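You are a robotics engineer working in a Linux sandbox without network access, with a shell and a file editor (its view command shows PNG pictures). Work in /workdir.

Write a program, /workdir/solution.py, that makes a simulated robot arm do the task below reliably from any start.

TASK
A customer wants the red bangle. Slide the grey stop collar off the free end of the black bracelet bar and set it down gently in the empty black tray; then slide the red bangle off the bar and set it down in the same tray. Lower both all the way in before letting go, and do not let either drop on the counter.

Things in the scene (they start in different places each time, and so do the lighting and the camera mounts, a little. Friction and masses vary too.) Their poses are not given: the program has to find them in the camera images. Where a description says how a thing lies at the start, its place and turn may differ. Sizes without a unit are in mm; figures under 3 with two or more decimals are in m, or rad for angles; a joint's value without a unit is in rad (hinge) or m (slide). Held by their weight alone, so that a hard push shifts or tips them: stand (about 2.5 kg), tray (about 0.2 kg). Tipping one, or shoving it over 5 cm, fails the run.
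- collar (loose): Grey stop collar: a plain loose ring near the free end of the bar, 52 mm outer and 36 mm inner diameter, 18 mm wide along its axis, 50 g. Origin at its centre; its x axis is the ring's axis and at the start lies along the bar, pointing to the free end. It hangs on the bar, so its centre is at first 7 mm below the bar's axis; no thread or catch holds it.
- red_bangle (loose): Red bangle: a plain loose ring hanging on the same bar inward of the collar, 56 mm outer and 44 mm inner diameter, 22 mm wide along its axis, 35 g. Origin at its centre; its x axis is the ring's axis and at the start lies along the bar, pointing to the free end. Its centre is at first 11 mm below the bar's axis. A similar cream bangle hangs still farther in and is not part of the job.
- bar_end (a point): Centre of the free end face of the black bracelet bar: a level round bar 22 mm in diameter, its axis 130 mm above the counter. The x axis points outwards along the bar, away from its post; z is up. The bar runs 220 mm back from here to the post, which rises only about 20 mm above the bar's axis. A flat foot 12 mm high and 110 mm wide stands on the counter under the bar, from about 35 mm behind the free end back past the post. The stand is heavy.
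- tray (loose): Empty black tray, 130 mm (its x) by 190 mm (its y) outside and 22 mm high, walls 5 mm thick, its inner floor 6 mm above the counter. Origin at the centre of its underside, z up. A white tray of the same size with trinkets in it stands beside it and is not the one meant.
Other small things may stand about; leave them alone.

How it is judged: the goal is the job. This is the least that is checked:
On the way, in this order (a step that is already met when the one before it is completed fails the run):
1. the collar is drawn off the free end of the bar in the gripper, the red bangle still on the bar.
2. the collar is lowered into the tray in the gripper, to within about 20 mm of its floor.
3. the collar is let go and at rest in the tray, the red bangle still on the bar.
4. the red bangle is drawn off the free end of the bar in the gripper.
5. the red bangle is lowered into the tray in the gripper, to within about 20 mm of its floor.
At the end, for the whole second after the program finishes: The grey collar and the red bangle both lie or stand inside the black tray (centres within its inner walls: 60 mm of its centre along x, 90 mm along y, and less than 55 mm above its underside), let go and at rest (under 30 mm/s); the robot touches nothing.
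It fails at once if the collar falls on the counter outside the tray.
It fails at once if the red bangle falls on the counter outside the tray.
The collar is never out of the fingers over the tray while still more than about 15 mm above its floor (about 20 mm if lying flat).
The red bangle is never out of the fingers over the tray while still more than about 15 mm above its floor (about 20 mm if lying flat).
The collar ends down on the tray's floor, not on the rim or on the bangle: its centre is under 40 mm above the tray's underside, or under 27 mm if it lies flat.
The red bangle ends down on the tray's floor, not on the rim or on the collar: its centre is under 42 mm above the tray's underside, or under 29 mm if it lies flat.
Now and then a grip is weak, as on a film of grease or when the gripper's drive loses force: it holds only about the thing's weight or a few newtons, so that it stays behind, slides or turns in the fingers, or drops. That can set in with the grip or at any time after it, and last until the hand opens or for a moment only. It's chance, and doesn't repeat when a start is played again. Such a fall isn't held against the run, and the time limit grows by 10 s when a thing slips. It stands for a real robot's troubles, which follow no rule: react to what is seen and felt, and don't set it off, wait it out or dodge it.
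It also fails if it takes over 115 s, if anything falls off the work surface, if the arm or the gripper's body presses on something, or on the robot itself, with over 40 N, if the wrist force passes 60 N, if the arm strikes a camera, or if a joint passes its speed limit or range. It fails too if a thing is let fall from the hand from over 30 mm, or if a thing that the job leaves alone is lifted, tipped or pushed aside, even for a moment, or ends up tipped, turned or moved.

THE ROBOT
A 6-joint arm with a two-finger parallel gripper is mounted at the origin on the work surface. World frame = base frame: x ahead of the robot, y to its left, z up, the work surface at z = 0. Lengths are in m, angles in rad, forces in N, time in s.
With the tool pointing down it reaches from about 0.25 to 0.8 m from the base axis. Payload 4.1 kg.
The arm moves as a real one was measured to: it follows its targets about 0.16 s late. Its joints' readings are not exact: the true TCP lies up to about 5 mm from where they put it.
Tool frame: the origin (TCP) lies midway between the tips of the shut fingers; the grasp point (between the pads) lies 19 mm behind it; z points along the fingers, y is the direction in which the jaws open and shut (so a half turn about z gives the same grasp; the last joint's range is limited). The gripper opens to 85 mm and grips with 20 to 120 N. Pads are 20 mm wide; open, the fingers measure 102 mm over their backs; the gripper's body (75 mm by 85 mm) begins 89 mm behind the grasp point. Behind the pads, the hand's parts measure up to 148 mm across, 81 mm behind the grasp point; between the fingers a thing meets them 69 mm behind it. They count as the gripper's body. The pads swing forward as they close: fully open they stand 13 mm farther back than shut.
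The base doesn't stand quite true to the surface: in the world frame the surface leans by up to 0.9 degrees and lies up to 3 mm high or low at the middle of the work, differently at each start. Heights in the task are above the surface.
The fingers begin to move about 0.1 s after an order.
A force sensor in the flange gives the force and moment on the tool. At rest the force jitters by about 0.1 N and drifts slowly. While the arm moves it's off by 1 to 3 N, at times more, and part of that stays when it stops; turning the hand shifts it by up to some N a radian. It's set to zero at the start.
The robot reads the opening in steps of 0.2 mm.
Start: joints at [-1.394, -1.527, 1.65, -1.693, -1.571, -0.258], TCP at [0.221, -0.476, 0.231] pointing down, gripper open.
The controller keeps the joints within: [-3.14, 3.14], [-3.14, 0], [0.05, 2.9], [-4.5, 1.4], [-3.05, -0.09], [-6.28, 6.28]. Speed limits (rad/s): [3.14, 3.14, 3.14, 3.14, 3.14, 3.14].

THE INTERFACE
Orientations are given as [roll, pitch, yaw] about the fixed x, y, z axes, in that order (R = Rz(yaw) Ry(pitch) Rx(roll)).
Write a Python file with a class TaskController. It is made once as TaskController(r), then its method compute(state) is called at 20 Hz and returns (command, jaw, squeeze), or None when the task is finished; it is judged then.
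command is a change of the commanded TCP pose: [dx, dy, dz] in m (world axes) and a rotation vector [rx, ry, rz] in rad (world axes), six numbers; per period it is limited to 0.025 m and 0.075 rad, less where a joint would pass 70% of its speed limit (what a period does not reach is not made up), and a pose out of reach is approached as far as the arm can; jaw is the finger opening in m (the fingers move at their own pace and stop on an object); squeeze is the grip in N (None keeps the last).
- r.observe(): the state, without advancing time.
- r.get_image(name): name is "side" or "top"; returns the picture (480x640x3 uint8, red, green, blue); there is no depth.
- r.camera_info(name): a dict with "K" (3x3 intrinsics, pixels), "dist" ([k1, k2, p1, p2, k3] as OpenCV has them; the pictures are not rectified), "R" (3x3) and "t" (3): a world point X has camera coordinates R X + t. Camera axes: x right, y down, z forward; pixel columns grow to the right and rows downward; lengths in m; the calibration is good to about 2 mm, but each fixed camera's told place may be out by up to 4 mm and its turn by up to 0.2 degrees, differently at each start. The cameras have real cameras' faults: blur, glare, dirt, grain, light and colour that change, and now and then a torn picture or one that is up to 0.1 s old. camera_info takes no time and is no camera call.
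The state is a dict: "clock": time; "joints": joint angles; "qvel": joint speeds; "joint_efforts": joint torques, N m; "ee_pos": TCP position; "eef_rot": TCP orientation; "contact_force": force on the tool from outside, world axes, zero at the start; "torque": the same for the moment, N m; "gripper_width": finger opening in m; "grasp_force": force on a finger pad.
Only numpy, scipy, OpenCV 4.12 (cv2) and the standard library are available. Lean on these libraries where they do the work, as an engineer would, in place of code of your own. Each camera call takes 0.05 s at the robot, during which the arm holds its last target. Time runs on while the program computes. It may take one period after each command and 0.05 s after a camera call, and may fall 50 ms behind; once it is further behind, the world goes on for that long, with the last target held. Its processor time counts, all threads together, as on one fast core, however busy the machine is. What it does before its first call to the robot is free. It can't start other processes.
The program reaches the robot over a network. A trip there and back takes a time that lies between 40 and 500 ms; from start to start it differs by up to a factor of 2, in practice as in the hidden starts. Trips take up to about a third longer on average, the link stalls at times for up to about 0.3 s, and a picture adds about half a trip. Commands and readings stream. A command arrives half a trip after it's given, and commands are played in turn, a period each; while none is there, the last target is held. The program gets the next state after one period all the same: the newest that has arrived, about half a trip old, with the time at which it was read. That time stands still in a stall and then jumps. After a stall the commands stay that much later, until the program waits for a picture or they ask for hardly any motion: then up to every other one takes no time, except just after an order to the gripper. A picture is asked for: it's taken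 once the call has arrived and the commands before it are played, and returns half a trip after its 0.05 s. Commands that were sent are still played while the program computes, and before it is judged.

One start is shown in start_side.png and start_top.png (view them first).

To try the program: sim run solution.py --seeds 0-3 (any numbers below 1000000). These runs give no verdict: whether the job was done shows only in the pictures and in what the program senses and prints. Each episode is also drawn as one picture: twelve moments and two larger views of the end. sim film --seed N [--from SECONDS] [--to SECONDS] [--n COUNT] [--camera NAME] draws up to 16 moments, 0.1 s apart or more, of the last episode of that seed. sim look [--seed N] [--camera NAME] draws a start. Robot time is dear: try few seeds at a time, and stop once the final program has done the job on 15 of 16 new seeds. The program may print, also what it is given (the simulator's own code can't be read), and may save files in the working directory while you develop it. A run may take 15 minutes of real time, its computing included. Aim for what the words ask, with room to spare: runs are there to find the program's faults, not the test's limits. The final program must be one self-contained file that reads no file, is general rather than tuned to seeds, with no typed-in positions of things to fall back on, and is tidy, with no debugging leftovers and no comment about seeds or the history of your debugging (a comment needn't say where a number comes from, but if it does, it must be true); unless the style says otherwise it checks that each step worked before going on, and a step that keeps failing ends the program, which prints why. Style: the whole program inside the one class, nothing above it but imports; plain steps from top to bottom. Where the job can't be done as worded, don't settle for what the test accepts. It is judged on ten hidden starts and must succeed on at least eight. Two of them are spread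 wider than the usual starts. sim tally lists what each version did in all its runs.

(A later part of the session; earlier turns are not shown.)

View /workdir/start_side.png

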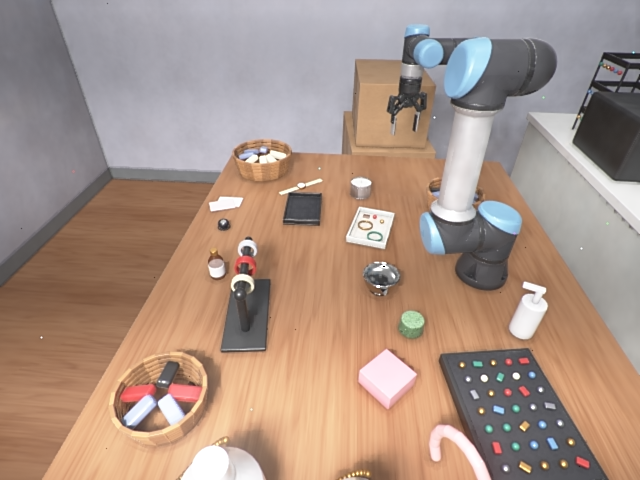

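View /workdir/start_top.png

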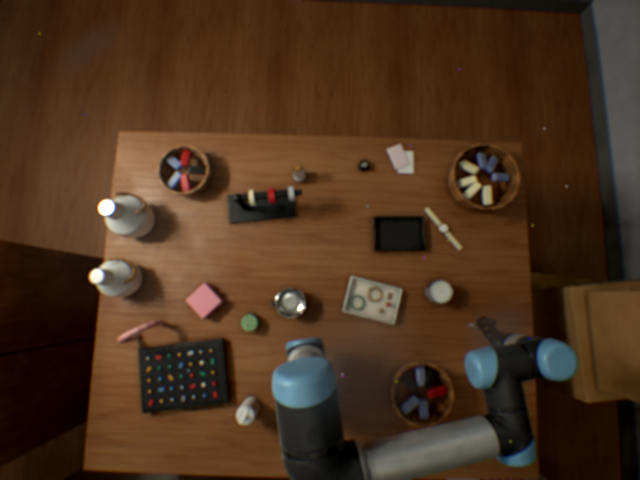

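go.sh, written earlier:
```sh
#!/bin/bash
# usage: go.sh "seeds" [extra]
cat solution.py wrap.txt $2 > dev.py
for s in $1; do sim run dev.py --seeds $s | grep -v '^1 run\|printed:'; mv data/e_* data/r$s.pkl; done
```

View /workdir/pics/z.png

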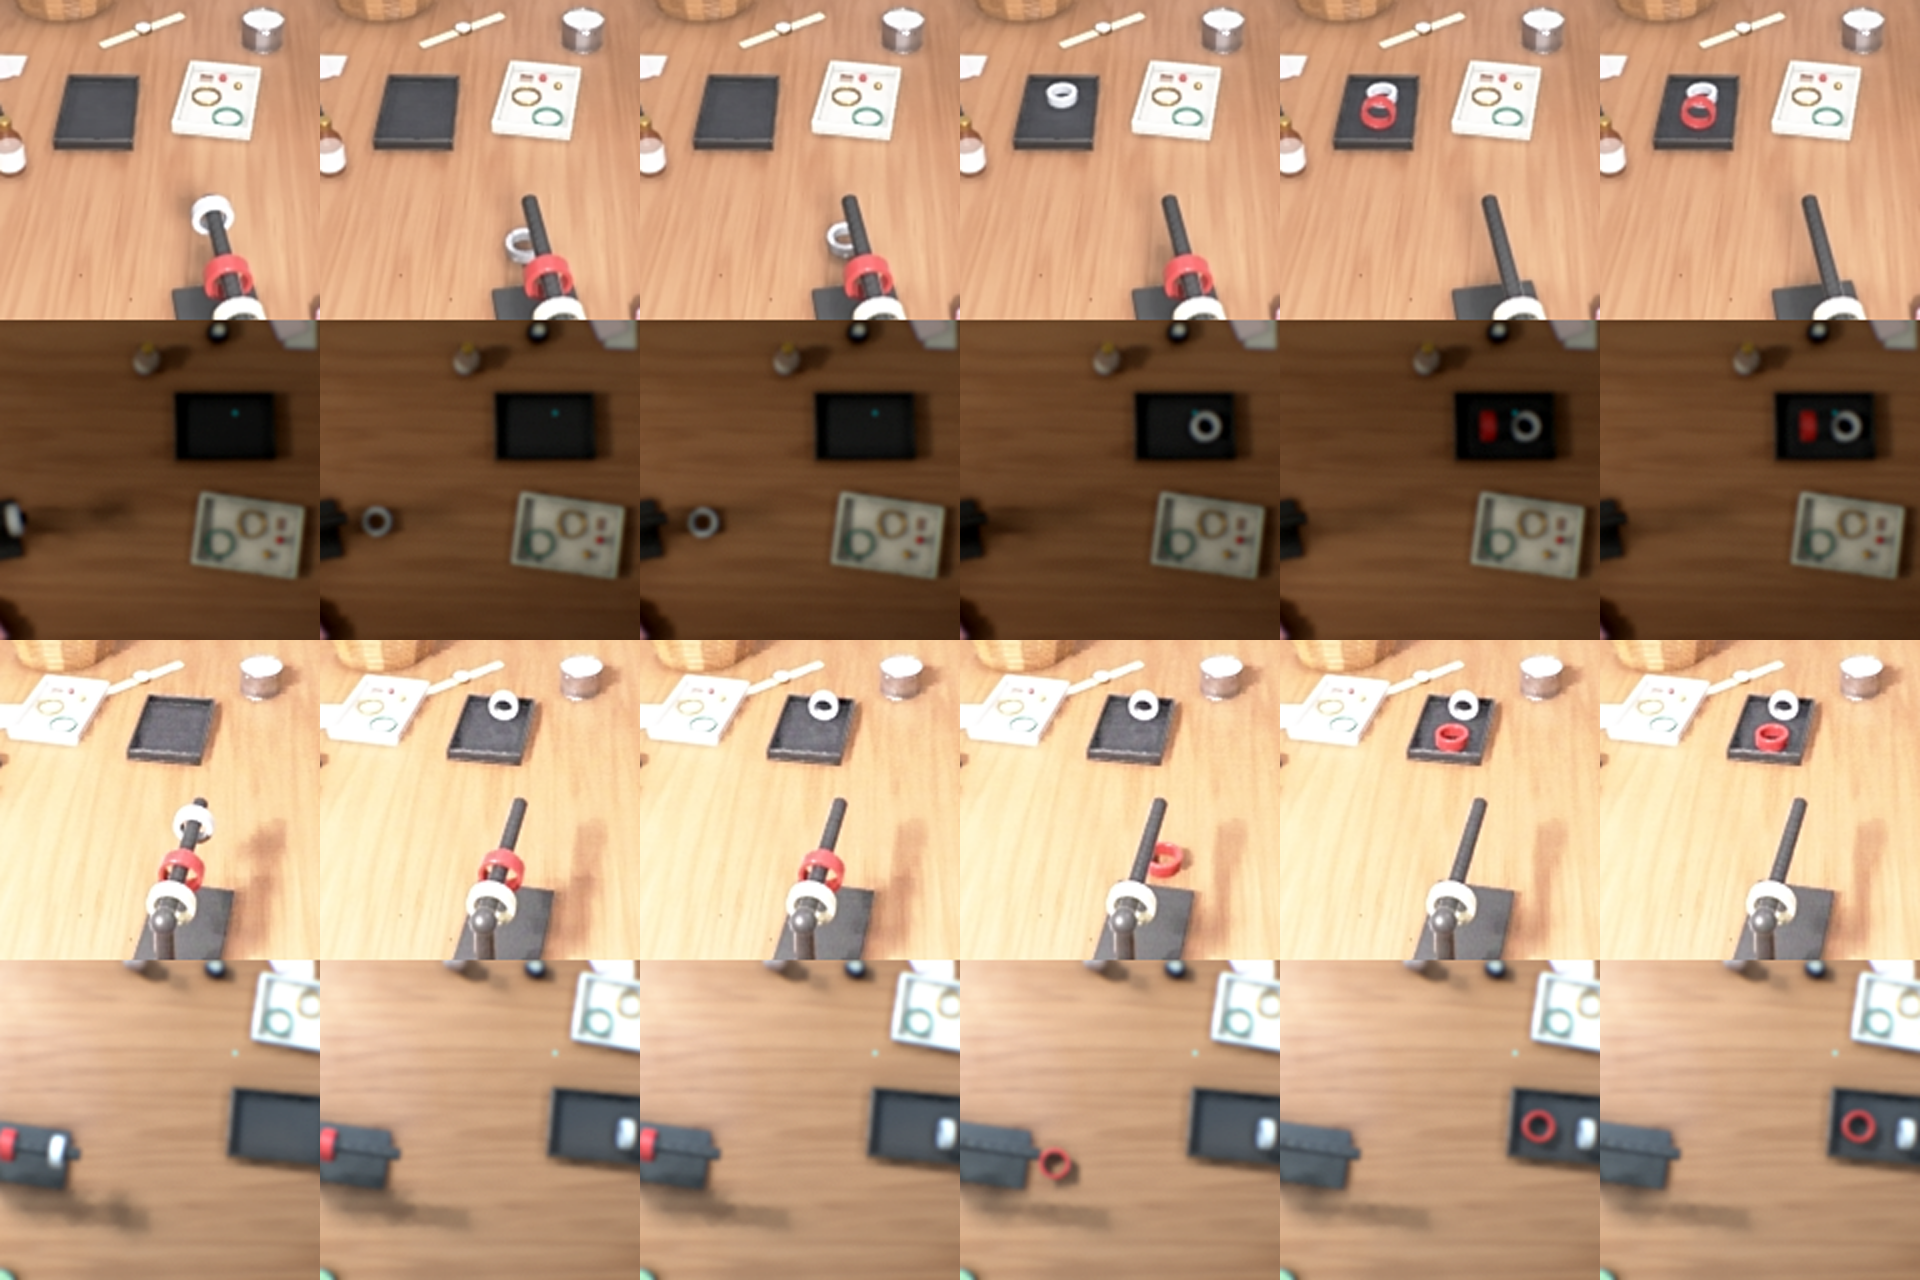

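```bash
cd /workdir; python3 - <<'E'
s=open('solution.py').read()
def rep(a,b):
    global s
    assert s.count(a)==1,a
    s=s.replace(a,b)
rep('''        self.lift = inner - self.BAR_RADIUS - 0.001
        yield from self.move(self.shifted(grasp, centring + self.lift * self.UP), 0.03)
''','''        lift = (inner - self.BAR_RADIUS - 0.001) * self.UP
        yield from self.move(self.shifted(grasp, centring + lift), 0.03)
''')
rep('''            if self.state["grasp_force"] < self.SQUEEZE / 2 and depth >= min(start, 0.025):
                yield from self.move(self.raised(self.pose, -self.lift), 0.03)
''','''            if not self.firm_grip() and depth >= min(start, 0.025):
''')
rep('''        yield from self.move(self.backed_off(grasp, 0.03), 0.1)
        tips_down = ground + self.tip_drop(self.jaw, grasp[4])
        lowest = tips_down - 0.012 if abs(axis[2]) > 0.8 else grasp[2]
''','''        tips_down = ground + self.tip_drop(self.jaw, grasp[4])
        approach = max(tips_down + 0.028 - grasp[2], 0.008) / np.cos(grasp[4])
        yield from self.move(self.backed_off(grasp, approach), 0.1)
        lowest = tips_down - 0.012 if axis[2] > 0.5 else grasp[2]
''')
rep("that has slipped and lies, leans or stands somewhere.","that has slipped; if it lies flat, feel for the ground first.")
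rep('''raise self.Retry("the hand is pressing on something")''','''raise self.Stop("the hand is pressing on something")''')
rep('''        The command is kept only a little ahead of the measured height, so the force
        stays small however late the readings are.
''','''        The command is kept only a little ahead of the measured height, least of all near the
        expected one, so the force stays small however late the readings are.
''')
rep('''        start = self.pose
        for _ in range(round(20 / self.PERIOD)):''','''        start = self.pose
        stiffness = self.STIFFNESS_AT_1M / np.linalg.norm(start[:2])
        for _ in range(round(30 / self.PERIOD)):''')
rep('''            lead = np.clip(0.0009 + 0.13 * (height - expected), 0.0009, 0.003)
''','''            lead = np.interp(height - expected, [-0.012, -0.005, 0, 0.01], [24, 11, 11, 32]) / stiffness
''')
rep('''    TOUCH_FORCE = 3.5
''','''    TOUCH_FORCE = 3.5
    STIFFNESS_AT_1M = 7200.0  # N/m, vertical; it goes roughly as 1 / reach
''')
rep('''        """Close the fingers gently on something of the given width."""
        for self.jaw in np.linspace(self.jaw, width - 0.004, 12):
            yield from self.send(self.pose)
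        self.jaw = max(width - 0.018, 0)
        yield from self.await_fingers(lambda: self.state["grasp_force"] > self.SQUEEZE / 2)
        self.holding = True
        yield from self.wait(0.3)
''','''        """Close the fingers gently on something of the given width, and check the grip."""
        opening = self.jaw
        for jaw in np.linspace(opening, width - 0.004, 12):
            self.jaw = jaw
            yield from self.send(self.pose)
        self.jaw = max(width - 0.018, 0)
        yield from self.await_fingers(self.firm_grip)
        yield from self.wait(0.3)
        if not self.firm_grip():
            yield from self.let_go(opening)
            raise self.Retry("the fingers got no firm grip")
        self.holding = True
''')
rep('''    def force(self, samples):''','''    def firm_grip(self):
        return self.state["grasp_force"] > self.SQUEEZE / 2

    def force(self, samples):''')
rep('''        if hasattr(self, "pose"):
            yaw +=''','''        yaw +=''')
rep('''        self.forces = []
''','''        self.forces = []
        self.pose = np.zeros(5)  # as last commanded
''')
rep('''        if axis[2] > 0.99:
            ways = [(yaw, 2 * outer, 0, 0) for yaw in np.radians(np.arange(0, 180, 10))]
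        else:
            ways = [(azimuth, 2 * outer, 0, 0)]  # yaw, width, extra height, penalty
            if axis[2] < 0.1:
                ways.append((azimuth + np.pi / 2, 2 * half, 0.012, 0.006))
''','''        # Each way is (yaw, width, extra height, penalty). A standing ring can be taken by its faces.
        if axis[2] > 0.5:
            ways = [(yaw, 2 * outer, 0, 0) for yaw in np.radians(np.arange(0, 180, 10))]
        else:
            ways = [(azimuth, 2 * outer, 0, 0), (azimuth + np.pi / 2, 2 * half, 0.012, 0.004)]
''')
rep('''        attitudes = [(0, 90, 0)] + [(azimuth, 0, 0) for azimuth in range(0, 180, 10)]
        attitudes += itertools.product(range(0, 360, 20), (25, 60), [0.04])  # leaning is rarer
        found = []
        for azimuth, elevation, penalty in attitudes:
            cos, sin = np.cos(np.radians(elevation)), np.sin(np.radians(elevation))
            axis = cos * self.heading(np.radians(azimuth)) + sin * self.UP
            centre = np.r_[spot, self.ground_height(spot) + outer * cos + half * sin]
''','''        standing = [(self.heading(yaw), outer) for yaw in np.radians(np.arange(0, 180, 5))]
        found = []
        for axis, height in [(self.UP, half)] + standing:
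            centre = np.r_[spot, self.ground_height(spot) + height]
''')
rep("np.mean(scores) - penalty,","np.mean(scores),")
rep('''            self.hanging[ring] = depth
''','''            self.lying.pop(ring, None)
            self.hanging[ring] = depth
''')
rep('''        self.jaw = width + 0.022
''','''        self.jaw = width + self.PICK_SLACK
''')
s=s.replace("width + 0.022","width + self.PICK_SLACK")
rep('''    SQUEEZE = 30.0
''','''    PICK_SLACK = 0.024
    SQUEEZE = 30.0
''')
open('solution.py','w').write(s)
E
cat > tray.txt <<'E'
    flat=0
    def set_down(s,ring):
        if ring==FLAT and not s.flat:
            s.flat=1; p=s.pose.copy(); p[:2]=s.tray[:2]+OUT*s.heading(s.tray[2]+np.pi/2)[:2]; p[3]=s.nearest_half_turn(s.tray[2])
            yield from s.move(p,.3); p=p.copy(); p[2]=.062; yield from s.move(p,.1); yield from s.settle()
            yield from s.let_go(.07); raise s.Retry('FORCED TRAY DROP')
        yield from super().set_down(ring)
E
(cat tray.txt; echo "FLAT='collar';OUT=0.028") > d4.txt; ./go.sh 135 d4.txt;  (cat drop.txt; echo "RING='bangle';DEPTH=0.0") > d5.txt; ./go.sh 127 d5.txt; ./go.sh "114 125"
```

```text
seed 135: ran (75.39 s, 2.53 s of it while the program computed)
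  peaks (forces smoothed over 0.04 s; joint_speed as a share of its limit): {'wrist_N': 17.72, 'joint_speed': 0.41}
      stand True [516.8  32.1 290.8] [ 30.  87. 175.] tray [ 555. -325.   93.]
      11.9 grip_on_bar peakF 3.3 w 49.3 g 32
      13.3 draw_off peakF 1.9 w 49.3 g 32
    collar: FORCED TRAY DROP
      17.6 set_down peakF 3.4 w 67.7 g 0
      lying collar 0.95 [ 524. -325.   32.] [-0.09  1.    0.  ]
      hanging [0.171 0.007]
      stand True [516.3  31.9 290.7] [ 88. 174.] tray [ 555. -325.   93.]
      20.4 withdraw peakF 3.3 w 69.9 g 0
      feel False dz 21.1 at [ 524. -325.   44.    5.    0.]
      33.3 pick_up peakF 5.4 w 16.7 g 30
      feel True dz 0.6 at [ 557. -370.   45.    3.    0.]
      43.4 set_down peakF 10.9 w 33.5 g 0
      lying collar 0.96 [ 557. -370.   32.] [0. 1. 0.]
      stand True [516.5  32.  290.7] [ 88. 175.] tray [ 555. -325.   93.]
    collar: in the tray
      46.8 withdraw peakF 5.5 w 34.6 g 0
      55.5 grip_on_bar peakF 3.5 w 53.3 g 32
      57.8 draw_off peakF 2.6 w 53.3 g 31
      feel True dz 5.4 at [ 554. -300.   39.  -87.    0.]
      67.3 set_down peakF 17.9 w 70.2 g 0
      lying bangle 0.9 [ 543. -302.   34.] [-0.17  0.98  0.  ]
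    bangle: in the tray
      lying collar 0.9 [ 559. -373.   32.] [0. 1. 0.]
    Done
      70.3 withdraw peakF 4.2 w 71.3 g 0
seed 135 drawn, picture: /workdir/pics/film_20_135.png
seed 127: ran (63.82 s, 2.33 s of it while the program computed)
  peaks (forces smoothed over 0.04 s; joint_speed as a share of its limit): {'wrist_N': 10.17, 'joint_speed': 0.4}
      stand True [662.3 -22.6 287.4] [ 32. 115. 169.] tray [ 465. -202.   96.]
      9.4 grip_on_bar peakF 3.9 w 50.6 g 31
      10.7 draw_off peakF 2.9 w 50.6 g 31
      feel True dz -2.7 at [ 470. -247.   29.  -84.    0.]
      21.8 set_down peakF 10.1 w 68.4 g 0
      lying collar 0.92 [ 471. -245.   32.] [0. 1. 0.]
      stand True [661.5 -22.8 287.2] [115. 170.] tray [ 465. -202.   96.]
    collar: in the tray
      24.4 withdraw peakF 4.2 w 68.6 g 0
      31.8 grip_on_bar peakF 8.8 w 54.6 g 32
      FORCED DROP
      34.5 draw_off peakF 2.0 w 65.9 g 0
    bangle: it is not between the fingers
      35.1 set_down peakF 1.6 w 38.0 g 0
      lying bangle 0.45 [ 694. -150.   28.] [-0.34  0.94  0.  ]
      hanging [0.831 0.008]
      stand True [660.7 -23.1 287. ] [  0. 169.] tray [ 465. -202.   96.]
      38.1 withdraw peakF 3.5 w 38.0 g 0
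      45.2 grip_on_bar peakF 7.2 w 54.6 g 32
      46.1 draw_off peakF 1.4 w 54.6 g 32
      feel True dz -2.6 at [ 462. -178.   31.  -84.    0.]
      57.6 set_down peakF 10.0 w 71.9 g 0
      lying bangle 0.94 [ 456. -177.   34.] [-0.17  0.98  0.  ]
    bangle: in the tray
      lying collar 0.86 [ 472. -245.   32.] [0. 1. 0.]
    Done
      60.4 withdraw peakF 3.5 w 72.6 g 0
seed 127 drawn, picture: /workdir/pics/film_21_127.png
seed 114: ran (58.3 s, 1.89 s of it while the program computed)
  peaks (forces smoothed over 0.04 s; joint_speed as a share of its limit): {'wrist_N': 10.45, 'joint_speed': 0.52}
      stand True [ 672.3 -135.9  279. ] [ 24.  90. 174.] tray [ 435. -342.   87.]
      11.8 grip_on_bar peakF 4.1 w 50.2 g 31
      13.0 draw_off peakF 1.8 w 50.2 g 31
      feel True dz -0.5 at [ 433. -387.   31.  -93.    0.]
      25.2 set_down peakF 10.2 w 66.2 g 0
      lying collar 0.95 [ 428. -387.   32.] [0.09 1.   0.  ]
      stand True [ 671.8 -136.   278.9] [ 91. 174.] tray [ 435. -342.   87.]
    collar: in the tray
      27.8 withdraw peakF 3.9 w 68.2 g 0
      36.2 grip_on_bar peakF 7.3 w 54.4 g 31
      38.5 draw_off peakF 3.2 w 54.4 g 32
      feel True dz -0.1 at [ 436. -318.   34.  -93.    0.]
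      50.8 set_down peakF 10.9 w 72.4 g 0
      lying bangle 0.9 [ 429. -317.   34.] [-0.09  1.    0.  ]
    bangle: in the tray
      lying collar 0.85 [ 430. -388.   32.] [0. 1. 0.]
    Done
      53.5 withdraw peakF 3.6 w 72.4 g 0
seed 114 drawn, picture: /workdir/pics/film_22_114.png
seed 125: ran (51.48 s, 2.05 s of it while the program computed)
  peaks (forces smoothed over 0.04 s; joint_speed as a share of its limit): {'wrist_N': 9.22, 'joint_speed': 0.43}
      stand True [647.2  84.  257.4] [ 38. 113. 181.] tray [ 550. -325.   93.]
      9.8 grip_on_bar peakF 7.9 w 50.6 g 31
      11.2 draw_off peakF 4.6 w 50.6 g 31
      feel True dz -2.7 at [ 552. -370.   29.  -87.    0.]
      21.8 set_down peakF 9.3 w 68.4 g 0
      lying collar 0.93 [ 548. -367.   32.] [0.09 1.   0.  ]
      stand True [646.4  84.2 257.2] [113. 181.] tray [ 550. -325.   93.]
    collar: in the tray
      24.5 withdraw peakF 3.1 w 68.6 g 0
      32.1 grip_on_bar peakF 9.3 w 53.1 g 34
      34.8 draw_off peakF 3.5 w 53.1 g 34
      feel True dz -2.4 at [ 549. -300.   32.  -87.    0.]
      45.4 set_down peakF 9.2 w 69.0 g 0
      lying bangle 0.95 [ 552. -300.   34.] [0. 1. 0.]
    bangle: in the tray
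      lying collar 0.83 [ 547. -368.   32.] [0. 1. 0.]
    Done
      48.1 withdraw peakF 3.3 w 71.0 g 0
seed 125 drawn, picture: /workdir/pics/film_23_125.png
```

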